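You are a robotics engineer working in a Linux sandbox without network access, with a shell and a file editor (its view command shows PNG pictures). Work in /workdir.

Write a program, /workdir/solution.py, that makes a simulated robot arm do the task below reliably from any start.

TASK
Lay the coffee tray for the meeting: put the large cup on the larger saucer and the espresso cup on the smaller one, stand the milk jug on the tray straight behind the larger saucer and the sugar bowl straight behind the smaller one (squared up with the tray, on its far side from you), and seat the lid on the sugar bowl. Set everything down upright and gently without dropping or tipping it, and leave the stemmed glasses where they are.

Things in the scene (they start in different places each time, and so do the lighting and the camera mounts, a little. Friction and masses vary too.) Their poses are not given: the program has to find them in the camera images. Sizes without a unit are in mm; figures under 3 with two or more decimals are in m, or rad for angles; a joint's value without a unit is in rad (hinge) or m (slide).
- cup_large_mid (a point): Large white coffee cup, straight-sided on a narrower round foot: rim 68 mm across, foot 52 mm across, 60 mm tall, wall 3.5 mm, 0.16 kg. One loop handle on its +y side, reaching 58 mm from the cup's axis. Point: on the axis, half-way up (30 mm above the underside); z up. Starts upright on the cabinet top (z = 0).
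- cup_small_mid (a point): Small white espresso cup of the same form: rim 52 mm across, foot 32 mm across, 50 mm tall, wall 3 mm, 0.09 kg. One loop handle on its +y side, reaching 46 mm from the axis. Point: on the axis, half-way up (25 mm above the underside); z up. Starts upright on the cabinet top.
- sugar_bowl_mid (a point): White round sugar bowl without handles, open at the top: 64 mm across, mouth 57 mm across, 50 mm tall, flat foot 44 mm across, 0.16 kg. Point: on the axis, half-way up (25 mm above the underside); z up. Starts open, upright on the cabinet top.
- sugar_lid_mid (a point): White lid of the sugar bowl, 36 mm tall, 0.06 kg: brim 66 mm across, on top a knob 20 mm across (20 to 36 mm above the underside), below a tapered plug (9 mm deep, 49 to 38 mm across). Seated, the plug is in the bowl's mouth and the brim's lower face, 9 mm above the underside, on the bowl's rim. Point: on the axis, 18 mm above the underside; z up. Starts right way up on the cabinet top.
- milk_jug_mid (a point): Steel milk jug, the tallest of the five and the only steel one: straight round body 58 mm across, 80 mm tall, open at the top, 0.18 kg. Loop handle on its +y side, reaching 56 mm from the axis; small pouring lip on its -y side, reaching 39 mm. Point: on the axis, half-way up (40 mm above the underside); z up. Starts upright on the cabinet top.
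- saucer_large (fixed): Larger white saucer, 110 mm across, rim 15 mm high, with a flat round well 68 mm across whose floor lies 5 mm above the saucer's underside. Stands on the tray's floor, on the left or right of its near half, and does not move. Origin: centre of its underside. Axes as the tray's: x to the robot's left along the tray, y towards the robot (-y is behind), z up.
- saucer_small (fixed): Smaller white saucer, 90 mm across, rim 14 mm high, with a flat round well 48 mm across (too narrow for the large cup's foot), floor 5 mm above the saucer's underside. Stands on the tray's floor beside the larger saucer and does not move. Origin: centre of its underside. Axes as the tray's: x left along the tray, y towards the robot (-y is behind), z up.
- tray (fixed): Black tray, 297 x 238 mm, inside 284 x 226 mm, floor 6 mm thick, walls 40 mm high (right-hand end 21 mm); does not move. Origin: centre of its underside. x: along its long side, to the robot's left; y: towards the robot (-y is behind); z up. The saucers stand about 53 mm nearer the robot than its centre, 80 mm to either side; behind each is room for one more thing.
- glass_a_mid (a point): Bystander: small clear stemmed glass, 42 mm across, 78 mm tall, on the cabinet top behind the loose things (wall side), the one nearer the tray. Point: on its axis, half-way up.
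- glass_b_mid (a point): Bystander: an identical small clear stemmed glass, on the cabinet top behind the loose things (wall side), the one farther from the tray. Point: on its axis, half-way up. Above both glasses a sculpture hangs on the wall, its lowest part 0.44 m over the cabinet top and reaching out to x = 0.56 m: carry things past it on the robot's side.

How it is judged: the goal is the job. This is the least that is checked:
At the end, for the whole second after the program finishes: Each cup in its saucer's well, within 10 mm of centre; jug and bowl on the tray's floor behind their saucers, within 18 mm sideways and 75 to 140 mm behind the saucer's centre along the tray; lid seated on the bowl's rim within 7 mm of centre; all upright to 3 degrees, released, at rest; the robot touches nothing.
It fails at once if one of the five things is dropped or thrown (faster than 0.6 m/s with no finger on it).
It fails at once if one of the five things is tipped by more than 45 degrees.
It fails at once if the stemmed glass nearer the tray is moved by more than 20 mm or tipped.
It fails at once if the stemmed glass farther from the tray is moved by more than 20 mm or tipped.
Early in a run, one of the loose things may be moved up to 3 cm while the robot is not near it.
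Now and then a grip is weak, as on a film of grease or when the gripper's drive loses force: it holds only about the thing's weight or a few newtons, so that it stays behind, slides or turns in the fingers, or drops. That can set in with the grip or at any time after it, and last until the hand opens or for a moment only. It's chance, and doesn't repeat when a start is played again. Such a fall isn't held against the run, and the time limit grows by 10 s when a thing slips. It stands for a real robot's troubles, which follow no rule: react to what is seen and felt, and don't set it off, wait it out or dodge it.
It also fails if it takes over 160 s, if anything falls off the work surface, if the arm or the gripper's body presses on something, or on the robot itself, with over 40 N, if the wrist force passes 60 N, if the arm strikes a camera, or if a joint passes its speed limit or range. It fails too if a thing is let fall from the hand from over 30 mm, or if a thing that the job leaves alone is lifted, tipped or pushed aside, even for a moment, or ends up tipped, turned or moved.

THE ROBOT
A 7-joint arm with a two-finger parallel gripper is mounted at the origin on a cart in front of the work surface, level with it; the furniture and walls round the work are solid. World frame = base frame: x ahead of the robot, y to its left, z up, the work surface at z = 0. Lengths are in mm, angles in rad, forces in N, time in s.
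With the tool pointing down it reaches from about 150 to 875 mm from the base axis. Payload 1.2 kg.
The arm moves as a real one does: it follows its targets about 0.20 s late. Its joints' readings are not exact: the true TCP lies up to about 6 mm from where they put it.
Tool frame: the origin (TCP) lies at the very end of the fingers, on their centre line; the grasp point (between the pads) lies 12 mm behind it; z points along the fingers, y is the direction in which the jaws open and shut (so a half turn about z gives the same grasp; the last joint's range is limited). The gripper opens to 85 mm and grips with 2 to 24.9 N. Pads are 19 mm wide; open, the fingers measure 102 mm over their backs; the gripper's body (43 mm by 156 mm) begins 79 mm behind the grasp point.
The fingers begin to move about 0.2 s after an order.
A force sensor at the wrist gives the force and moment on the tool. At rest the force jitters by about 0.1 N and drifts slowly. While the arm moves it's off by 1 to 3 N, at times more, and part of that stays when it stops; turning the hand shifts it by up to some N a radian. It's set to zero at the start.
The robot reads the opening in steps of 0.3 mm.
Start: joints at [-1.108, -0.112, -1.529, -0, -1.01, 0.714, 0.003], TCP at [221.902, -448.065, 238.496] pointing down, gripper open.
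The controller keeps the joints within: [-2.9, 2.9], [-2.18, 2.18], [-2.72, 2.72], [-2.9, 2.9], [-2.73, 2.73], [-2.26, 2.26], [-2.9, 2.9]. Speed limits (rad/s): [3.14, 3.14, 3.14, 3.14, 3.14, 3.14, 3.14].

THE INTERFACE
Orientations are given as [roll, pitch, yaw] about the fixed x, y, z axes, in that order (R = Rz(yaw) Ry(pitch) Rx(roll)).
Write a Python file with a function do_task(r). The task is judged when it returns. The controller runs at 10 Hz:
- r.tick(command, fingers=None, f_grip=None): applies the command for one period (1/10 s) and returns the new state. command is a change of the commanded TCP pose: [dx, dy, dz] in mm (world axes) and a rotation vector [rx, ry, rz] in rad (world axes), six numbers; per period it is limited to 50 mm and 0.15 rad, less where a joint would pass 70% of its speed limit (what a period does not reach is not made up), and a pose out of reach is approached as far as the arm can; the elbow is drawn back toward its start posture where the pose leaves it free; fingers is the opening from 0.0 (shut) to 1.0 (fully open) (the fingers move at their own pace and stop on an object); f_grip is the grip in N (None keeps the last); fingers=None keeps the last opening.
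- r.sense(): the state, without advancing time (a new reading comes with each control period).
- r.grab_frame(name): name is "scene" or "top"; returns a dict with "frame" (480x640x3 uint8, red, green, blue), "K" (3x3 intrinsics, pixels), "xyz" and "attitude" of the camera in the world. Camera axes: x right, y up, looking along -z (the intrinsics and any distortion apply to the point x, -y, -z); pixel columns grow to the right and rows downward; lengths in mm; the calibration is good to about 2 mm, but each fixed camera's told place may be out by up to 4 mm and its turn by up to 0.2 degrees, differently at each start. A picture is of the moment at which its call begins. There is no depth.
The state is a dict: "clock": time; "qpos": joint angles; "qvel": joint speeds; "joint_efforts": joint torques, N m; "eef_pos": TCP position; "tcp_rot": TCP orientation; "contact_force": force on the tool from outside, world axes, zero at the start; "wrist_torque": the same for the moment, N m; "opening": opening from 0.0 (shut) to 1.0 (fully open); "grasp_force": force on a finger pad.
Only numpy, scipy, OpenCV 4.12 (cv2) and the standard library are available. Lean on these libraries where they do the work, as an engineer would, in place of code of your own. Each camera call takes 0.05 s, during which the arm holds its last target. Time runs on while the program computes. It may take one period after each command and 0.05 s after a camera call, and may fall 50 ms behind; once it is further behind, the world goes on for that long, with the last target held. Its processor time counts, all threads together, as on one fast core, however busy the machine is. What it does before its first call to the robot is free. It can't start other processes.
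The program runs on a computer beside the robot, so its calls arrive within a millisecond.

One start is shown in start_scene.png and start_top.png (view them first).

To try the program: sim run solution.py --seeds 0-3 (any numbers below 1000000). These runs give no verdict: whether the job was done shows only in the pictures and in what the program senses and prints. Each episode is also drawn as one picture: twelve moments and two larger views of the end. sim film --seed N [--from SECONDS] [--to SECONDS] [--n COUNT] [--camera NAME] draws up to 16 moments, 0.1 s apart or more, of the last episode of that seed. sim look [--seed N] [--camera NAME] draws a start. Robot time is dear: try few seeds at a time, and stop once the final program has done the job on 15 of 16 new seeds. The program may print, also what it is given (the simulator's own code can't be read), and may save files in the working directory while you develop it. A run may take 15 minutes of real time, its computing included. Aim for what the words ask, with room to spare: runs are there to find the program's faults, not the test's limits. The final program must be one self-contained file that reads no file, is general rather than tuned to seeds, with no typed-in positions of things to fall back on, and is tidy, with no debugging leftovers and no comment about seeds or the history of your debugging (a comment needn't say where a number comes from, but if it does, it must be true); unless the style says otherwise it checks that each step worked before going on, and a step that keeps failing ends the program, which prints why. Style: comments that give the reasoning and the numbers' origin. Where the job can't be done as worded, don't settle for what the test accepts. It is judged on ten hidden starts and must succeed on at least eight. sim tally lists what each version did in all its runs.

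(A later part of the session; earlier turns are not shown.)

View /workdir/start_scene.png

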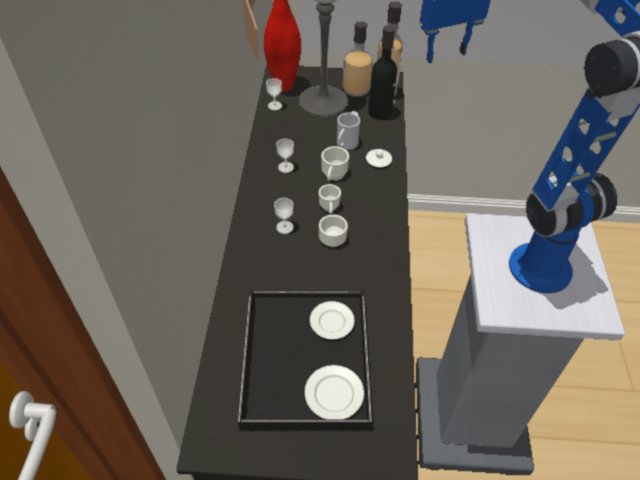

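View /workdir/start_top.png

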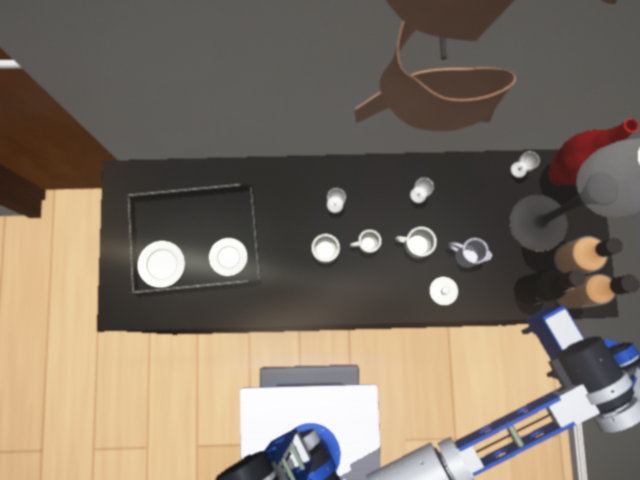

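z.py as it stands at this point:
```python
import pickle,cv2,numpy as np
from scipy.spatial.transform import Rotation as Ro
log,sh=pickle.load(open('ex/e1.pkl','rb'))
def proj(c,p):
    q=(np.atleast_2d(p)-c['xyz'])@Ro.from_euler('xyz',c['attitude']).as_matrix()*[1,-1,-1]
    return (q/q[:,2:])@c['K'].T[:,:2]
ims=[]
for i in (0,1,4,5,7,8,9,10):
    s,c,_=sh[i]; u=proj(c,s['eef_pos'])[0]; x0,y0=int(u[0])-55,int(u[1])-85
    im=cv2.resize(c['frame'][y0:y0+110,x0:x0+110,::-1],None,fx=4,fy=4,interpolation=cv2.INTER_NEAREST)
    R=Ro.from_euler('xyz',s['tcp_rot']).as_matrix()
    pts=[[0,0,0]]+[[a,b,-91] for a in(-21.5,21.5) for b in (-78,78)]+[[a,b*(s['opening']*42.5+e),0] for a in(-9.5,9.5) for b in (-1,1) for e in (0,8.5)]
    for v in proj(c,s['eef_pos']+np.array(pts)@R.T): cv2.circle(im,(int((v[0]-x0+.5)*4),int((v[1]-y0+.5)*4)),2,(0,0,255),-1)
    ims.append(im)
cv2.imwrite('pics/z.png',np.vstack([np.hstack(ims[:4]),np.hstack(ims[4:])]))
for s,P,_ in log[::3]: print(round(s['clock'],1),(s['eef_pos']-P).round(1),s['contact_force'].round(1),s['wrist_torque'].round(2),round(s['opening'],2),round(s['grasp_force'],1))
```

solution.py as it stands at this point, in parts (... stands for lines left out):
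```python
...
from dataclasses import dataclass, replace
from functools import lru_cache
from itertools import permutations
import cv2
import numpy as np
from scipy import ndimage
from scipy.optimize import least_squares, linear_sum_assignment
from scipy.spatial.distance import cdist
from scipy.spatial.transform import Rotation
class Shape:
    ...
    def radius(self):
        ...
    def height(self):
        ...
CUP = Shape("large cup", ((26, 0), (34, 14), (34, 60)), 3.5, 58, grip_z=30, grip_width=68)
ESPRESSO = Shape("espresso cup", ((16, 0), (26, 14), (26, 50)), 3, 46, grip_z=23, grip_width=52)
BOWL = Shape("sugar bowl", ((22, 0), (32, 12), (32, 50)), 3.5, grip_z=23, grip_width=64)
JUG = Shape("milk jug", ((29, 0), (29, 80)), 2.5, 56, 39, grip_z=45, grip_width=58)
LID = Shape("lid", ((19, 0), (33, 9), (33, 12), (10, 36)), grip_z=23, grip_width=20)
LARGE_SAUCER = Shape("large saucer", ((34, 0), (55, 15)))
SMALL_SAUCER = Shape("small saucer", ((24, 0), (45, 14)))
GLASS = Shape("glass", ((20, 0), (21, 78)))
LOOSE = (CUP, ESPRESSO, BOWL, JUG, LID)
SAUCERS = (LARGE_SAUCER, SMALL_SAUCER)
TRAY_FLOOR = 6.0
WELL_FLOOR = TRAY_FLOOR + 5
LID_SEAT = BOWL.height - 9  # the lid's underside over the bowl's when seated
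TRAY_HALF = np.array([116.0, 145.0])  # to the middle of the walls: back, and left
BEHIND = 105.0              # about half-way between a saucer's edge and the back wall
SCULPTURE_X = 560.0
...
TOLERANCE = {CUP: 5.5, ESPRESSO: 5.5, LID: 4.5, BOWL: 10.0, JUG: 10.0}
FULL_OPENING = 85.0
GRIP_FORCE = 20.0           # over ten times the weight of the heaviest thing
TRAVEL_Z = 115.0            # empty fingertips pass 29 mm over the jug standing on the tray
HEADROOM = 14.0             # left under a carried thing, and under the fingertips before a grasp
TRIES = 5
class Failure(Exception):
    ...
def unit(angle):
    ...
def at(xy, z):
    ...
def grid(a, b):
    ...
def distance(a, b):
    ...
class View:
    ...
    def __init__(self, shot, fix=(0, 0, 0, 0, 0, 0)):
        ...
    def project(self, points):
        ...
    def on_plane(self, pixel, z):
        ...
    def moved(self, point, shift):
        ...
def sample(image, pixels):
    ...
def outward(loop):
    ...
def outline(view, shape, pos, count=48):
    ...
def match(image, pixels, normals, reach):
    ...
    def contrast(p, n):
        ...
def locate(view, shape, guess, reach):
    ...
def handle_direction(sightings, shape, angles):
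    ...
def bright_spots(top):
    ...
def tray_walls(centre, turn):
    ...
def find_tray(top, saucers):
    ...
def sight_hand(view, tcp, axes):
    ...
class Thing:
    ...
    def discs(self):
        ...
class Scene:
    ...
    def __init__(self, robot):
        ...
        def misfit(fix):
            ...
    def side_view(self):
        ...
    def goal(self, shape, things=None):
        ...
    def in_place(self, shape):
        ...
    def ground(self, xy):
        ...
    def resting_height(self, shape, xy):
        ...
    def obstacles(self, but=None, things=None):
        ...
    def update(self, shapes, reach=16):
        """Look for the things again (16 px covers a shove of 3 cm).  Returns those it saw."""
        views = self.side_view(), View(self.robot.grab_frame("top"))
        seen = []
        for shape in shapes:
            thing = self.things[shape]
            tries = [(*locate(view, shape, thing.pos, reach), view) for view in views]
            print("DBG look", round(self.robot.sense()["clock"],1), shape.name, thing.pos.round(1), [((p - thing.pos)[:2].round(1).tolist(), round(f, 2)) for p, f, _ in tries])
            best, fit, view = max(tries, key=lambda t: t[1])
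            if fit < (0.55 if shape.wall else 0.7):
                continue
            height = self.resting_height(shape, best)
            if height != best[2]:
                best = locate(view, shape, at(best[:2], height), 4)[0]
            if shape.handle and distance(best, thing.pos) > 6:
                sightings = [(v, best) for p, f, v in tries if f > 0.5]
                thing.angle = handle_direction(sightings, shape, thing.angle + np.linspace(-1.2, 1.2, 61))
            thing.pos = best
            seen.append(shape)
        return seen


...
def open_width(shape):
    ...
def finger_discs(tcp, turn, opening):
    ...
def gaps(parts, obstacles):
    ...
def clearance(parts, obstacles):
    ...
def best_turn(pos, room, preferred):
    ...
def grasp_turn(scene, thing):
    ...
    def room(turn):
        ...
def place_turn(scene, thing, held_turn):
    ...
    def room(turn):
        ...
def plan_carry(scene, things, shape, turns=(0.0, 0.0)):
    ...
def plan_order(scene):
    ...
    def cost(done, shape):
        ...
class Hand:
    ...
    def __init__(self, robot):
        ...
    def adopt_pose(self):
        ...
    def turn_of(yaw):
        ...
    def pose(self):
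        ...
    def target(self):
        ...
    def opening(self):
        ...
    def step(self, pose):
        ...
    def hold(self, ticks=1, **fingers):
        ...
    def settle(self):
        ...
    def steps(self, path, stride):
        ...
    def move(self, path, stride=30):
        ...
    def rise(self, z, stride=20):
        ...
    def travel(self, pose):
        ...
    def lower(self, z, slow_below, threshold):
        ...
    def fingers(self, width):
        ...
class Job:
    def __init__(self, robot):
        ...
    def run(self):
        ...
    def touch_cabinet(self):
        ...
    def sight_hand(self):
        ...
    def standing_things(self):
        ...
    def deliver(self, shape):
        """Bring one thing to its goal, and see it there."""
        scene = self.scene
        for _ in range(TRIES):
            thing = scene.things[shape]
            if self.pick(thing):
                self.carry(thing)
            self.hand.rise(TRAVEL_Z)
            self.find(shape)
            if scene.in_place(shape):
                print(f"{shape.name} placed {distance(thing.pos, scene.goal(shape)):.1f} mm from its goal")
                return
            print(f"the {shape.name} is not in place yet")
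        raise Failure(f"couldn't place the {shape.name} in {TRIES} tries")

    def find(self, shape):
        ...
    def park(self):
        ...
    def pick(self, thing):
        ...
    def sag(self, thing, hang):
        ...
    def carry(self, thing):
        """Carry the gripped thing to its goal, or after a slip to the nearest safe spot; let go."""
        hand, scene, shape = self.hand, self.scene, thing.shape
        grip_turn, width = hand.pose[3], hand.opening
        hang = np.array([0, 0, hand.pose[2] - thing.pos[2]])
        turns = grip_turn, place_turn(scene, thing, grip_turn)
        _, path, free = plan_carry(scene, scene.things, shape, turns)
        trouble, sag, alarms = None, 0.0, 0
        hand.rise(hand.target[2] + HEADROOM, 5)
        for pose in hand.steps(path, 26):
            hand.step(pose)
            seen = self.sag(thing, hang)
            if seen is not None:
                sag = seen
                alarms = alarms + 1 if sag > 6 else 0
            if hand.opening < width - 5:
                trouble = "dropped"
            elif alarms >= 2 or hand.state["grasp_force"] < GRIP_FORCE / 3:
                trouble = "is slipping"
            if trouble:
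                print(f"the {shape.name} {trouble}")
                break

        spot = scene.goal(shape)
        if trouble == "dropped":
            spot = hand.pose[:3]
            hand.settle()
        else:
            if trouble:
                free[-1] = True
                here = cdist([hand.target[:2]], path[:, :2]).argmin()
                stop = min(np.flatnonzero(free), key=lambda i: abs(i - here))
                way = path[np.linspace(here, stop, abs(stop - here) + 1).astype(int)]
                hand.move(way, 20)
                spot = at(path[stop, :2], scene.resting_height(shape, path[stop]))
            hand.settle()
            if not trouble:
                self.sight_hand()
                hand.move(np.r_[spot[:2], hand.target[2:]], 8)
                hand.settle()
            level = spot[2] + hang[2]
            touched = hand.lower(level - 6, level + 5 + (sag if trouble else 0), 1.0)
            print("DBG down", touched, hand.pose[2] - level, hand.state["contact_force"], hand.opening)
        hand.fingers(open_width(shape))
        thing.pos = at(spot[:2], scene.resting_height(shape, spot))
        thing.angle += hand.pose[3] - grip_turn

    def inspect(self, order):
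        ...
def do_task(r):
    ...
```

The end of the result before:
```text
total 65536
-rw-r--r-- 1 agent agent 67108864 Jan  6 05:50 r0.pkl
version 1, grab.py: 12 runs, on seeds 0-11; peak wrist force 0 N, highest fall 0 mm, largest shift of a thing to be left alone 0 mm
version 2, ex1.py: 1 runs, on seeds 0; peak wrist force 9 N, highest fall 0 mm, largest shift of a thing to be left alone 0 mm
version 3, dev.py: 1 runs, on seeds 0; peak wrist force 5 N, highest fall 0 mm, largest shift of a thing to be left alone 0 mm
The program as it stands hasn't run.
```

```bash
cd /workdir; rm rec/*; cat > wrap.txt <<'E'

_inner = do_task
def do_task(r):
    import pickle, os
    L=[]
    class W:
        def sense(s): return r.sense()
        def tick(s,c,**k):
            st=r.tick(c,**k); L.append(('t',st,np.array(c),k)); return st
        def grab_frame(s,n):
            st=r.sense(); f=r.grab_frame(n); L.append(('f',st,n,f)); return f
    try: _inner(W())
    finally:
        i=len(os.listdir('/workdir/rec')); print('END',r.sense()['clock'],'rec',i)
        os.mkdir('/workdir/rec/%d'%i)
        for k in range(0,len(L),80): pickle.dump(L[k:k+80],open('/workdir/rec/%d/%04d.pkl'%(i,k),'wb'))
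E
python3 - <<'E'
s=open('solution.py').read()
s=s.replace('''        hang = np.array([0, 0, hand.pose[2] - thing.pos[2]])
''','''        # Seen while it still stands, the thing shows just where it sits in the hand.
        pos, fit = locate(scene.side_view(), shape, thing.pos, 3)
        hang = hand.pose[:3] - (pos if fit > 0.45 else thing.pos)
        print("DBG hang", hang.round(1), round(fit, 2))
''')
s=s.replace("hand.move(np.r_[spot[:2], hand.target[2:]], 8)","hand.move(np.r_[(spot + hang)[:2], hand.target[2:]], 8)")
s=s.replace("0.55 if shape.wall else 0.7","0.55 if shape.wall else 0.8")
s=s.replace('''{distance(thing.pos, scene.goal(shape)):.1f} mm from its goal")''','''{distance(thing.pos, scene.goal(shape)):.1f} mm from its goal")
                print("DBG err", (thing.pos - scene.goal(shape)).round(1))''')
open('solution.py','w').write(s)
E
cat solution.py wrap.txt > dev.py; sim run dev.py --seeds 1-4 > out.txt; grep -v -E "DBG (sag|look)" out.txt; df -h . | tail -1
```

```text
seed 1: ran (101.42 s, 1.72 s of it while the program computed)
  peaks (forces smoothed over 0.04 s; joint_speed as a share of its limit): {'wrist_N': 4.67, 'joint_speed': 0.36}
  printed:
    order: large cup, espresso cup, milk jug, sugar bowl, lid
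    DBG touch [ 363.00779273 -203.35436954] [0.         0.         2.36767482]
    DBG hand [ 4.7065e+02 -4.3290e+01  7.4070e+01 -2.5000e-01] [0.  0.  2.4] [-1.5  2.3  0. ] 0.9
    DBG hand [ 4.623e+02 -6.216e+01  7.403e+01 -2.000e-01] [-1.5  2.3  2.4] [ 0.8 -0.1  0. ] 0.93
    DBG grip 68.61675726778539 19.985482558115564 [-2.83027262 -0.80232909  0.64746421]
    DBG hang [-0.4  0.1 29.7] 0.62
    DBG hand [469.19 196.04  64.7   -0.6 ] [-0.8  2.2  2.4] [ 0.2 -0.3  0. ] 0.93
    DBG down True -0.20121957040556282 [-4.86843801 -0.17112889  1.25033056] 68.61675726778539
    large cup placed 1.6 mm from its goal
    DBG err [0.5 1.5 0. ]
    DBG hand [ 4.6892e+02 -1.5969e+02  6.4180e+01  1.5000e-01] [-0.6  1.9  2.4] [-0.8  0.7  0. ] 0.92
    DBG grip 50.98794611203025 19.948398353662924 [-1.3329839  -0.67496117  0.71730599]
    DBG hang [-0.4  0.3 22.7] 0.61
    DBG hand [449.65 353.79  58.32   0.75] [-1.3  2.6  2.4] [ 1.4 -0.5  0. ] 0.86
    DBG down True -0.43413821563534327 [0.35051262 0.48226358 2.55071748] 50.98794611203025
    espresso cup placed 2.1 mm from its goal
    DBG err [0.8 1.9 0. ]
    DBG hand [ 4.6053e+02 -2.7078e+02  9.4100e+01 -2.0000e-01] [0.  2.1 2.4] [-3.4  1.4  0. ] 0.98
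    DBG grip 58.58189553297093 20.001996365663217 [-2.89505502 -0.86164887  0.83136969]
    DBG hang [-1.9  0.3 44.6] 0.5
    DBG hand [573.61 207.14  71.58   0.6 ] [-3.4  3.5  2.4] [ 3.1 -1.7  0. ] 0.92
    DBG down True -0.3631137208556865 [-0.03260671  0.00255797  0.84298059] 58.58189553297093
    milk jug placed 3.8 mm from its goal
    DBG err [-2.   3.2  0. ]
    DBG hand [ 456.56 -378.65   64.21    0.  ] [-0.3  1.9  2.4] [-3.2  1.   0. ] 0.92
    DBG grip 63.192507681399206 19.93640075721487 [-2.16258175 -0.65615024  0.98145131]
    DBG hang [-1.3 -0.1 22.7] 0.7
    DBG hand [553.91 364.65  49.52   0.75] [-3.5  2.8  2.4] [ 4.3 -0.9  0. ] 0.9
    DBG down True -0.28083978931531917 [0.1315582  0.17251899 1.59917425] 63.192507681399206
    sugar bowl placed 3.1 mm from its goal
    DBG err [-1.6  2.6  0. ]
    DBG hand [ 357.67 -324.49   50.17   -0.  ] [0.9 1.9 2.4] [-2.8  2.1  0. ] 0.98
    DBG grip 18.71366107303238 20.0000530601028 [-1.82160151 -0.72309816  0.27125704]
    DBG hang [ 0.3 -0.3 22.7] 0.89
    DBG hand [552.51 366.96  92.78  -0.  ] [-1.9  4.   2.4] [ 2.4 -2.6  0. ] 0.95
    DBG down True -1.0320854749154762 [-1.9492679  -1.97810206  2.16242599] 18.71366107303238
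    lid placed 2.5 mm from its goal
    DBG err [2.  1.5 0. ]
    the tray is laid
    END 99.8583 rec 0
seed 2: ran (90.93 s, 1.33 s of it while the program computed)
  peaks (forces smoothed over 0.04 s; joint_speed as a share of its limit): {'wrist_N': 5.02, 'joint_speed': 0.32}
  printed:
    order: espresso cup, milk jug, sugar bowl, lid, large cup
    DBG touch [ 365.95879721 -172.45635173] [0.         0.         2.30897046]
    DBG hand [ 4.7467e+02 -4.5300e+01  6.4160e+01 -1.0000e-01] [0.  0.  2.3] [ 4.3 -1.1  0. ] 0.93
    DBG grip 50.44552115339163 19.96871519495471 [-0.61778945 -0.75828541  0.54133283]
    DBG hang [-1.6 -0.  22.7] 0.67
    DBG hand [456.51 317.42  56.69   0.65] [ 4.3 -1.1  2.3] [1.3 0.7 0. ] 0.87
    DBG down True -0.45577277139692285 [-0.47374248 -0.13703841  2.327306  ] 50.44552115339163
    espresso cup placed 2.3 mm from its goal
    DBG err [0.1 2.3 0. ]
    DBG hand [ 4.8089e+02 -1.6087e+02  9.4010e+01 -2.5000e-01] [ 5.6 -0.4  2.3] [-1.7 -1.7  0. ] 0.91
    DBG grip 58.58189553297093 19.998366315089697 [-1.20141156 -0.79209914  0.91994868]
    DBG hang [-1.   1.1 44.7] 0.66
    DBG hand [5.4555e+02 1.4583e+02 7.9680e+01 4.0000e-01] [ 3.9 -2.1  2.3] [0.8 0.6 0. ] 0.92
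    DBG down True -0.3256749693112937 [-0.84912509 -0.24066088  1.26746577] 58.58189553297093
    milk jug placed 2.1 mm from its goal
    DBG err [1.4 1.5 0. ]
    DBG hand [ 475.93 -357.18   64.21   -0.  ] [ 4.7 -1.5  2.3] [-2.4 -0.1  0. ] 0.86
    DBG grip 64.81978255731505 20.00069812705391 [-0.7595672  -0.52062282  0.41039866]
    DBG hang [-1.8  0.  22.7] 0.63
    DBG hand [560.87 307.49  42.88   0.65] [ 2.2 -1.6  2.3] [3.8 0.4 0. ] 0.92
    DBG down True -0.1918295688296645 [-0.57094868  0.03718629  1.58939915] 64.81978255731505
    sugar bowl placed 3.2 mm from its goal
    DBG err [-1.  3.  0.]
    DBG hand [ 359.61 -292.31   50.16   -0.  ] [ 6.  -1.2  2.3] [-2.4  1.1  0. ] 0.97
    DBG grip 18.71366107303238 20.000149124311974 [-0.55872392 -0.52212325 -0.03948057]
    DBG hang [-0.5 -0.1 22.7] 0.88
    DBG hand [560.13 310.8   92.73  -0.  ] [ 3.6 -0.1  2.3] [ 2.7 -1.3  0. ] 0.87
    DBG down True -1.0353869044363648 [-0.4745621  -1.21330527  1.93064476] 18.71366107303238
    lid placed 2.6 mm from its goal
    DBG err [1.3 2.3 0. ]
    DBG hand [ 4.7118e+02 -2.6760e+02  7.4090e+01  3.0000e-01] [ 6.3 -1.4  2.3] [-4.3 -0.2  0. ] 0.93
    DBG grip 68.61675726778539 19.997811844214084 [-0.06635527  0.00129302  0.37198232]
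    DBG hang [-2.1 -0.2 29.7] 0.67
    DBG hand [441.01 155.63  64.56   0.55] [ 2.  -1.6  2.3] [2.9 1.3 0. ] 0.93
    DBG down True 0.4919855360322316 [-0.47177275  0.38834381  1.27922344] 68.61675726778539
    large cup placed 2.2 mm from its goal
    DBG err [-0.8  2.1  0. ]
    the tray is laid
    END 89.5167 rec 3
seed 3: ran (95.6 s, 1.6 s of it while the program computed)
  peaks (forces smoothed over 0.04 s; joint_speed as a share of its limit): {'wrist_N': 4.94, 'joint_speed': 0.41}
  printed:
    order: milk jug, sugar bowl, lid, espresso cup, large cup
    DBG touch [ 361.85698964 -185.73259153] [0.         0.         2.31612689]
    DBG hand [ 4.6956e+02 -4.4420e+01  9.4010e+01 -3.0000e-01] [0.  0.  2.3] [ 0.9 -5.5  0. ] 0.94
    DBG grip 58.58189553297093 19.998169985201457 [-0.10343589 -0.91754886  0.64407242]
    DBG hang [-2.   1.9 44.7] 0.5
    DBG hand [5.4493e+02 1.4686e+02 7.9640e+01 5.4000e-01] [ 0.9 -5.5  2.3] [0.6 0.3 0. ] 0.9
    DBG down True 1.5940125912938754 [-0.9179467  -0.23718398  2.86367774] 57.49704561569369
    milk jug placed 2.2 mm from its goal
    DBG err [0.6 2.1 0. ]
    DBG hand [ 477.23 -160.21   64.18   -0.  ] [ 1.5 -5.2  2.3] [-0.7 -0.5  0. ] 0.9
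    DBG grip 64.27735759867643 19.99934989920007 [-0.04829776 -0.60038638  0.60403323]
    DBG hang [-1.5 -0.1 22.7] 0.55
    DBG hand [539.72 301.26  42.86   0.75] [ 0.8 -5.7  2.3] [2.1 1.  0. ] 0.87
    DBG down True -0.6202033538836034 [-0.64524037 -0.08439452  0.40296311] 64.27735759867643
    sugar bowl placed 1.4 mm from its goal
    DBG err [-1.   0.9  0. ]
    DBG hand [ 355.56 -307.78   50.17    0.  ] [ 2.9 -4.8  2.3] [-2.  -0.2  0. ] 0.97
    DBG grip 18.71366107303238 20.000000834978096 [ 0.31813894 -0.51940321  0.04166376]
    DBG hang [-0.3 -0.3 22.7] 0.89
    DBG hand [538.99 302.33  92.74  -0.  ] [ 1.  -5.   2.3] [ 1.4 -0.2  0. ] 0.96
    DBG down True -0.9244082511417133 [-0.33085246 -0.7317196   2.47330056] 18.71366107303238
    lid placed 2.1 mm from its goal
    DBG err [0.5 2.1 0. ]
    DBG hand [ 4.7778e+02 -2.8117e+02  6.4190e+01 -3.0000e-01] [ 2.4 -5.2  2.3] [-2.4 -0.7  0. ] 0.94
    DBG grip 51.53037107066887 19.971658933645813 [ 0.18467093 -0.63913174  0.80731281]
    DBG hang [-1.9 -0.1 22.7] 0.49
    DBG hand [435.06 299.42  56.69   0.7 ] [ 0.  -5.9  2.3] [2.  1.4 0. ] 0.87
    DBG down True 2.2116267169789126 [-0.60052612  0.12198054  1.1964414 ] 50.98794611203025
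    espresso cup placed 1.4 mm from its goal
    DBG err [ 1.4 -0.1  0. ]
    DBG hand [ 4.3697e+02 -3.8865e+02  7.4140e+01 -1.0000e-01] [ 2.  -4.5  2.3] [-2.3 -1.9  0. ] 0.9
    DBG grip 68.07433230914677 19.996117736432666 [ 0.36677542 -0.42339112  0.40056632]
    DBG hang [-1.4  0.  29.7] 0.55
    DBG hand [440.56 143.47  64.71  -0.7 ] [-0.3 -6.4  2.3] [1.9 1.4 0. ] 0.91
    DBG down True 0.725528220941527 [-0.24461845 -0.61760518  2.12311029] 68.07433230914677
    large cup placed 1.6 mm from its goal
    DBG err [0.2 1.5 0. ]
    the tray is laid
    END 94.1917 rec 1
seed 4: ran (99.69 s, 1.34 s of it while the program computed)
  peaks (forces smoothed over 0.04 s; joint_speed as a share of its limit): {'wrist_N': 5.19, 'joint_speed': 0.33}
  printed:
    order: large cup, milk jug, espresso cup, sugar bowl, lid
    DBG touch [ 362.72768874 -165.97290022] [0.         0.         2.28692035]
    DBG hand [ 4.6875e+02 -3.6370e+01  7.4080e+01  3.0000e-01] [0.  0.  2.3] [-3.9 -1.6  0. ] 0.88
    DBG hand [ 4.6016e+02 -1.9910e+01  7.4030e+01  3.0000e-01] [-3.9 -1.6  2.3] [0.2 0.1 0. ] 0.88
    DBG grip 68.61675726778539 19.995014501655533 [-0.61598835  0.37109625  0.68637655]
    DBG hang [-1.8 -0.4 29.7] 0.85
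    DBG hand [471.9  174.04  64.67  -0.75] [-3.6 -1.5  2.3] [ 1.5 -1.5  0. ] 0.88
    DBG down True -0.17954768973752522 [-0.37067881  3.43715849  0.94192908] 68.61675726778539
    large cup placed 2.7 mm from its goal
    DBG err [-0.9  2.5  0. ]
    DBG hand [ 4.7700e+02 -1.6428e+02  9.4000e+01 -1.0000e-01] [-2.1 -3.   2.3] [-2.3  2.2  0. ] 0.97
    DBG grip 57.49704561569369 19.997561346061836 [-0.9480302   1.68954861  0.87386971]
    DBG hang [-1.2  0.  44.7] 0.74
    DBG hand [5.7619e+02 1.6292e+02 7.1370e+01 4.0000e-01] [-4.4 -0.8  2.3] [ 1.7 -2.4  0. ] 0.9
    DBG down True -0.49222311091397586 [-0.65854742 -0.08448641  0.43475826] 57.49704561569369
    milk jug placed 2.6 mm from its goal
    DBG err [-0.   2.6  0. ]
    DBG hand [ 4.7126e+02 -2.7044e+02  6.4180e+01  1.0000e-01] [-2.7 -3.2  2.3] [-2.6  2.   0. ] 0.93
    DBG grip 50.98794611203025 19.94685277197277 [-0.48615159  1.04368958  0.31203338]
    DBG hang [-1.  -0.  22.7] 0.68
    DBG hand [489.28 330.52  56.96   0.6 ] [-5.3 -1.2  2.3] [ 3.9 -1.6  0. ] 0.87
    DBG down True -0.2827477870461408 [-0.26131837 -0.88469717  2.33635713] 50.98794611203025
    espresso cup placed 2.3 mm from its goal
    DBG err [0.5 2.2 0. ]
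    DBG hand [ 448.96 -382.67   64.22   -0.  ] [-1.3 -2.9  2.3] [-4.7  2.4  0. ] 0.93
    DBG grip 62.65008272276058 19.98865306377411 [-0.42749543  1.32348884  0.05739735]
    DBG hang [-0.9 -0.2 22.7] 0.77
    DBG hand [592.92 322.1   74.26   0.7 ] [-6.  -0.5  2.3] [ 4.5 -3.6  0. ] 0.9
    DBG down True -0.3869174126080246 [-0.01832693 -1.03099983  0.91360349] 62.65008272276058
    sugar bowl placed 3.3 mm from its goal
    DBG err [0.2 3.3 0. ]
    DBG hand [ 356.34 -289.1    50.16   -0.  ] [-1.5 -4.1  2.3] [-2.8  4.4  0. ] 0.95
    DBG grip 18.71366107303238 20.000002295371928 [-0.40460663  1.34923024  0.04521831]
    DBG hang [ 0.  -0.2 22.7] 0.87
    DBG hand [593.66 323.48  92.78  -0.  ] [-4.3  0.3  2.3] [ 3.  -4.3  0. ] 0.84
    DBG down True 0.8437644247499918 [-0.53811339  1.23154908 -0.3196814 ] 18.71366107303238
    lid placed 2.7 mm from its goal
    DBG err [0.7 2.6 0. ]
    the tray is laid
    END 98.25 rec 2
seed 1 drawn, picture: /workdir/pics/film_18_1.png
seed 2 drawn, picture: /workdir/pics/film_18_2.png
seed 3 drawn, picture: /workdir/pics/film_18_3.png
seed 4 drawn, picture: /workdir/pics/film_18_4.png
4 run
/dev/vda        252G  2.7G   79G   4% /
```

```bash
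cd /workdir; sed -n '/^seed 3: /,/^seed 4: /p' out.txt | grep -E "sag|down|grip" | awk 'NR<22 || (NR>75 && NR<112)'; grep "DBG sag" out.txt | sed 's/.*\] \(-\?[0-9.]*\) \([0-9.]*\) \([0-9.]*\) \([0-9.]*\) \[.*/\1 \2 \3 \4/' | sort -n | (head -5; tail -8); cat > t6.py <<'E'
import pickle,glob,sys
from solution import *
def load(i): return sum((pickle.load(open(f,'rb')) for f in sorted(glob.glob(f'rec/{i}/*.pkl'))),[])
class R:
    def __init__(s,d): s.d=d
    def grab_frame(s,n): return s.d[n]
    def sense(s): return {'clock':0}
if __name__=='__main__':
  rows=[]
  for i in range(4):
    F=[l for l in load(i) if l[0]=='f']; sc=Scene(R({l[2]:l[3] for l in F[:2]})); ims=[]
    for l in F[-2:]:
        v=View(l[3],sc.fix if l[2]=='scene' else np.zeros(6)); c=v.project(at(sc.tray_centre,20)).astype(int)-75
        ims.append(cv2.resize(v.rgb[c[1]:c[1]+150,c[0]:c[0]+150,::-1],None,fx=3,fy=3,interpolation=cv2.INTER_CUBIC))
    rows.append(np.vstack(ims))
  cv2.imwrite('pics/z.png',np.hstack(rows))
E
python3 t6.py; grep -E "look" out.txt | grep " 11\. *\]" | tail -50
```

View /workdir/pics/z.png

```text
    DBG grip 58.58189553297093 19.998169985201457 [-0.10343589 -0.91754886  0.64407242]
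    DBG sag 15.9 [471. -46.  12.] [-0.2  0.1] 0.1 0.48 58.6 20.0 [ 0.5 -1.  -1.8]
    DBG sag 16.0 [471. -46.  14.] [0.3 0. ] 0.0 0.5 58.6 20.0 [ 0.1 -1.1 -1.9]
    DBG sag 16.2 [474. -41.  15.] [-0.1 -0. ] -0.0 0.5 58.6 20.0 [ 0.4 -1.7 -1.8]
    DBG sag 16.3 [478. -30.  17.] [-0.5  0.9] 1.1 0.51 58.6 20.0 [ 0.5 -1.  -2.2]
    DBG sag 16.5 [485. -15.  23.] [-0.4  1.8] 2.2 0.49 58.6 20.0 [ 0.4 -0.8 -2. ]
    DBG sag 16.6 [491.   0.  31.] [-0.4  2. ] 2.4 0.54 58.6 20.0 [-0.2 -1.  -1. ]
    DBG sag 16.8 [497.  20.  34.] [-0.5  2.2] 2.8 0.54 58.6 20.0 [ 0.5 -0.3 -1.8]
    DBG sag 16.9 [505.  39.  35.] [-0.3  2.2] 2.9 0.56 58.6 20.0 [ 0.2  0.3 -1.4]
    DBG sag 17.1 [512.  56.  35.] [-0.2  2.2] 2.8 0.55 58.6 20.0 [ 0.3 -0.3 -1.3]
    DBG sag 17.2 [520.  72.  35.] [-0.2  3.2] 4.2 0.58 57.5 20.0 [ 0.3 -0.8 -2.3]
    DBG sag 17.4 [526.  88.  35.] [-0.2  3. ] 4.0 0.57 57.5 20.0 [ 0.4 -0.8 -1.9]
    DBG sag 17.5 [533. 103.  35.] [-0.1  3.2] 4.3 0.57 57.5 20.0 [-0.1 -0.5 -1.9]
    DBG sag 17.7 [538. 119.  35.] [-0.   3.2] 4.4 0.55 57.5 20.0 [ 0.7 -0.5 -1.1]
    DBG sag 17.8 [541. 131.  35.] [-0.   3.6] 5.0 0.56 57.5 20.0 [-0.4  0.3 -1.7]
    DBG sag 18.0 [545. 139.  35.] [0.1 3.8] 5.3 0.54 57.5 20.0 [ 0.4  0.2 -1.8]
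    DBG sag 18.1 [546. 143.  35.] [0.1 4. ] 5.7 0.49 57.5 20.0 [ 0.2 -0.5 -1.7]
    DBG sag 18.3 [547. 145.  35.] [0.2 3.8] 5.5 0.49 57.5 20.0 [ 0.1  0.3 -1.6]
    DBG down True 1.5940125912938754 [-0.9179467  -0.23718398  2.86367774] 57.49704561569369
    DBG grip 64.27735759867643 19.99934989920007 [-0.04829776 -0.60038638  0.60403323]
    DBG sag 31.9 [ 478. -159.   12.] [-0.1 -0.1] -0.1 0.54 64.3 20.0 [ 0.5 -0.5 -2.1]
    DBG sag 51.9 [527. 288.  70.] [1.8 1.7] 2.6 0.84 18.7 20.0 [ 0.5 -0.5 -0.4]
    DBG sag 52.0 [534. 297.  70.] [1.9 1.5] 2.2 0.83 18.7 20.0 [ 0.6 -0.2 -0.5]
    DBG down True -0.9244082511417133 [-0.33085246 -0.7317196   2.47330056] 18.71366107303238
    DBG grip 51.53037107066887 19.971658933645813 [ 0.18467093 -0.63913174  0.80731281]
    DBG sag 64.4 [ 479. -281.   12.] [0.3 1. ] 0.9 0.47 51.0 20.0 [ 0.4 -0.7 -0.6]
    DBG sag 64.6 [ 479. -279.   14.] [0.5 1.2] 1.1 0.5 51.0 20.0 [ 0.5 -0.8 -1.1]
    DBG sag 64.7 [ 481. -275.   17.] [0.1 1. ] 0.9 0.5 51.0 20.0 [ 0.5 -1.1 -0.8]
    DBG sag 64.9 [ 477. -260.   15.] [0.  1.2] 1.1 0.5 51.0 20.0 [ 0.4 -0.6 -0.6]
    DBG sag 65.0 [ 475. -242.   15.] [0.1 1.2] 1.1 0.49 51.0 20.0 [ 0.8 -0.1 -0.8]
    DBG sag 65.2 [ 471. -220.   14.] [0.4 1.1] 1.1 0.5 51.0 20.0 [ 0.4  0.4 -1. ]
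    DBG sag 65.3 [ 468. -197.   14.] [0.4 1.1] 1.1 0.5 51.0 20.0 [-0.  -0.2 -0.4]
    DBG sag 65.5 [ 466. -174.   14.] [0.4 1.5] 1.5 0.49 51.0 20.0 [ 0.3 -0.5 -0.9]
    DBG sag 65.6 [ 463. -150.   14.] [0.4 1.5] 1.6 0.48 51.0 20.0 [ 0.4 -0.1 -0.7]
    DBG sag 65.8 [ 461. -127.   14.] [0.6 1.8] 2.0 0.49 51.0 20.0 [ 0.5 -0.3 -1.2]
    DBG sag 65.9 [ 458. -103.   14.] [0.6 1.6] 1.8 0.49 51.0 20.0 [ 0.3 -0.5 -1.2]
    DBG sag 66.1 [456. -80.  14.] [0.7 1.7] 1.9 0.48 51.0 20.0 [ 0.1 -0.3 -1.3]
    DBG sag 66.2 [454. -56.  14.] [0.8 1.9] 2.2 0.48 51.0 20.0 [-0.3  0.4 -0.3]
    DBG sag 66.4 [451. -32.  14.] [0.9 1.7] 2.0 0.49 51.0 20.0 [ 0.5  0.6 -0.8]
    DBG sag 66.5 [450. -10.  19.] [0.8 1.9] 2.3 0.47 51.0 20.0 [ 0.8 -0.4 -0.8]
    DBG sag 66.7 [445.   9.  26.] [1.  2.1] 2.6 0.47 51.0 20.0 [-0.3 -0.3 -0.2]
    DBG sag 66.8 [445.  30.  31.] [0.9 2.2] 2.8 0.48 51.0 20.0 [ 0.3 -0.  -0.6]
    DBG sag 67.0 [443.  55.  32.] [0.9 2.5] 3.2 0.48 51.0 20.0 [ 0.5 -0.2 -0.4]
    DBG sag 67.1 [440.  79.  34.] [1.1 2.2] 2.9 0.48 51.0 20.0 [-0.2 -0.3 -0.5]
    DBG sag 67.3 [440. 101.  34.] [0.9 4.1] 5.6 0.44 51.0 20.0 [-0.3 -0.  -0.1]
    DBG sag 67.4 [439. 123.  34.] [0.9 4.1] 5.9 0.44 51.0 20.0 [ 0.6 -0.  -0.6]
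    DBG sag 67.6 [438. 147.  34.] [0.9 4.1] 6.0 0.42 51.0 20.0 [ 0.4  0.9 -1.1]
    DBG sag 67.7 [437. 171.  34.] [0.6 3.8] 5.8 0.39 51.0 20.0 [ 0.1  0.7 -1.4]
    DBG sag 67.9 [437. 195.  34.] [-0.5  4.3] 6.8 0.38 51.0 20.0 [-0.2  0.6 -0.6]
    DBG sag 68.0 [437. 218.  35.] [0.5 2.5] 4.2 0.35 51.0 20.0 [-0.2  0.3 -0.5]
    DBG sag 68.2 [438. 243.  34.] [1.3 4.4] 7.5 0.32 51.0 20.0 [-0.3  1.1 -0.8]
    DBG sag 68.3 [437. 266.  34.] [1.4 4.5] 8.0 0.34 51.0 20.0 [ 0.1  0.9 -0.6]
    DBG sag 68.5 [437. 282.  34.] [1.5 4.5] 8.2 0.32 51.0 20.0 [-0.   0.4 -1. ]
    DBG sag 68.6 [437. 293.  34.] [1.5 4.5] 8.4 0.31 51.0 20.0 [-0.2  1.  -0.9]
    DBG down True 2.2116267169789126 [-0.60052612  0.12198054  1.1964414 ] 50.98794611203025
    DBG grip 68.07433230914677 19.996117736432666 [ 0.36677542 -0.42339112  0.40056632]
    DBG sag 82.7 [ 438. -388.   12.] [-0. -0.] -0.0 0.58 68.1 20.0 [ 0.3 -0.6 -1.7]
-13.4 0.4 18.7 20.0
-4.9 0.59 62.7 20.0
-4.7 0.6 62.7 20.0
-4.3 0.59 62.7 20.0
-4.0 0.83 18.7 20.0
7.5 0.32 51.0 20.0
8.0 0.34 51.0 20.0
8.2 0.32 51.0 20.0
8.4 0.31 51.0 20.0
13.8 0.23 51.0 20.0
15.1 0.32 51.0 20.0
33.3 0.17 51.0 20.0
33.7 0.19 51.0 20.0
    DBG look 24.5 large cup [469.5 196.6  11. ] [([2.0, 1.6], 0.35), ([5.3, -25.9], 0.24)]
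    DBG look 26.9 large cup [469.5 196.6  11. ] [([0.5, 1.5], 0.68), ([0.7, 1.5], 0.44)]
    DBG look 42.4 large cup [470.  198.1  11. ] [([-0.3, 0.4], 0.31), ([1.3, 0.5], 0.47)]
    DBG look 42.4 espresso cup [450.1 353.8  11. ] [([-0.2, 2.1], 0.45), ([-11.3, 34.6], 0.27)]
    DBG look 45.2 espresso cup [450.1 353.8  11. ] [([0.8, 1.9], 0.64), ([1.9, 3.4], 0.43)]
    DBG look 60.7 large cup [470.  198.1  11. ] [([0.2, 0.3], 0.47), ([4.7, 2.6], 0.45)]
    DBG look 60.7 espresso cup [450.9 355.8  11. ] [([0.2, 0.1], 0.69), ([1.1, 1.6], 0.46)]
    DBG look 79.3 large cup [470.  198.1  11. ] [([0.0, 0.1], 0.51), ([1.4, 0.4], 0.43)]
    DBG look 79.3 espresso cup [451.1 355.8  11. ] [([0.8, -0.3], 0.44), ([-18.9, -24.7], 0.28)]
    DBG look 97.0 large cup [470.  198.1  11. ] [([0.1, 0.2], 0.61), ([1.3, 0.3], 0.44)]
    DBG look 97.0 espresso cup [451.1 355.8  11. ] [([-0.3, 0.1], 0.44), ([10.8, -21.2], 0.28)]
    DBG look 99.9 large cup [470.1 198.3  11. ] [([-0.1, -0.2], 0.68), ([0.4, -0.0], 0.44)]
    DBG look 99.9 espresso cup [451.1 355.8  11. ] [([-0.2, -0.0], 0.63), ([-2.0, 7.5], 0.27)]
    DBG look 22.8 espresso cup [457.2 318.   11. ] [([0.1, 2.3], 0.73), ([-15.1, 29.4], 0.31)]
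    DBG look 37.9 espresso cup [457.3 320.3  11. ] [([0.0, 0.0], 0.72), ([2.0, 3.3], 0.54)]
    DBG look 55.0 espresso cup [457.3 320.3  11. ] [([-0.0, 0.0], 0.72), ([-0.0, 3.5], 0.46)]
    DBG look 71.9 espresso cup [457.3 320.3  11. ] [([0.0, 0.0], 0.72), ([-0.0, 4.4], 0.41)]
    DBG look 87.3 large cup [441.6 156.4  11. ] [([-0.8, 2.1], 0.7), ([-21.8, -18.8], 0.37)]
    DBG look 87.3 espresso cup [457.3 320.3  11. ] [([0.0, 0.0], 0.72), ([0.7, 3.5], 0.42)]
    DBG look 89.5 large cup [440.8 158.5  11. ] [([0.2, 0.0], 0.69), ([0.4, -0.4], 0.48)]
    DBG look 89.5 espresso cup [457.3 320.3  11. ] [([-0.0, -0.0], 0.72), ([2.0, 3.6], 0.51)]
    DBG look 73.1 espresso cup [435.5 300.1  11. ] [([1.4, -0.1], 0.39), ([-18.6, 24.7], 0.27)]
    DBG look 75.7 espresso cup [435.5 300.1  11. ] [([1.4, -0.1], 0.62), ([1.3, -0.1], 0.44)]
    DBG look 91.2 large cup [440.9 144.   11. ] [([0.2, 2.0], 0.41), ([-9.0, 23.3], 0.24)]
    DBG look 91.2 espresso cup [436.9 300.   11. ] [([-0.0, -0.0], 0.62), ([-9.0, -14.7], 0.38)]
    DBG look 93.5 large cup [440.9 144.   11. ] [([0.2, 1.5], 0.66), ([-0.2, 0.6], 0.41)]
    DBG look 94.2 large cup [441.1 145.5  11. ] [([0.0, -0.0], 0.66), ([-0.4, -0.9], 0.41)]
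    DBG look 94.2 espresso cup [436.9 300.   11. ] [([-0.0, 0.0], 0.62), ([1.9, 5.0], 0.37)]
    DBG look 25.4 large cup [472.3 174.   11. ] [([-0.9, 2.5], 0.66), ([-0.3, -24.0], 0.31)]
    DBG look 40.3 large cup [471.4 176.5  11. ] [([0.2, -0.3], 0.76), ([4.7, 1.9], 0.41)]
    DBG look 57.3 large cup [471.6 176.1  11. ] [([20.1, 11.7], 0.2), ([1.6, 1.6], 0.43)]
    DBG look 57.3 espresso cup [489.6 330.9  11. ] [([0.5, 2.2], 0.62), ([-3.9, 40.1], 0.26)]
    DBG look 78.0 large cup [471.6 176.1  11. ] [([-0.0, -0.1], 0.65), ([1.1, 1.7], 0.42)]
    DBG look 78.0 espresso cup [490.1 333.2  11. ] [([-0.3, 0.1], 0.58), ([6.6, -18.1], 0.21)]
    DBG look 95.3 large cup [471.6 176.   11. ] [([-0.0, -0.0], 0.65), ([1.3, 1.4], 0.42)]
    DBG look 95.3 espresso cup [489.8 333.3  11. ] [([0.1, -0.1], 0.61), ([0.7, -27.2], 0.3)]
    DBG look 98.2 large cup [471.6 176.   11. ] [([0.0, -0.0], 0.65), ([1.7, 1.6], 0.35)]
    DBG look 98.2 espresso cup [489.9 333.3  11. ] [([-0.1, -0.0], 0.56), ([1.2, 1.5], 0.42)]
```

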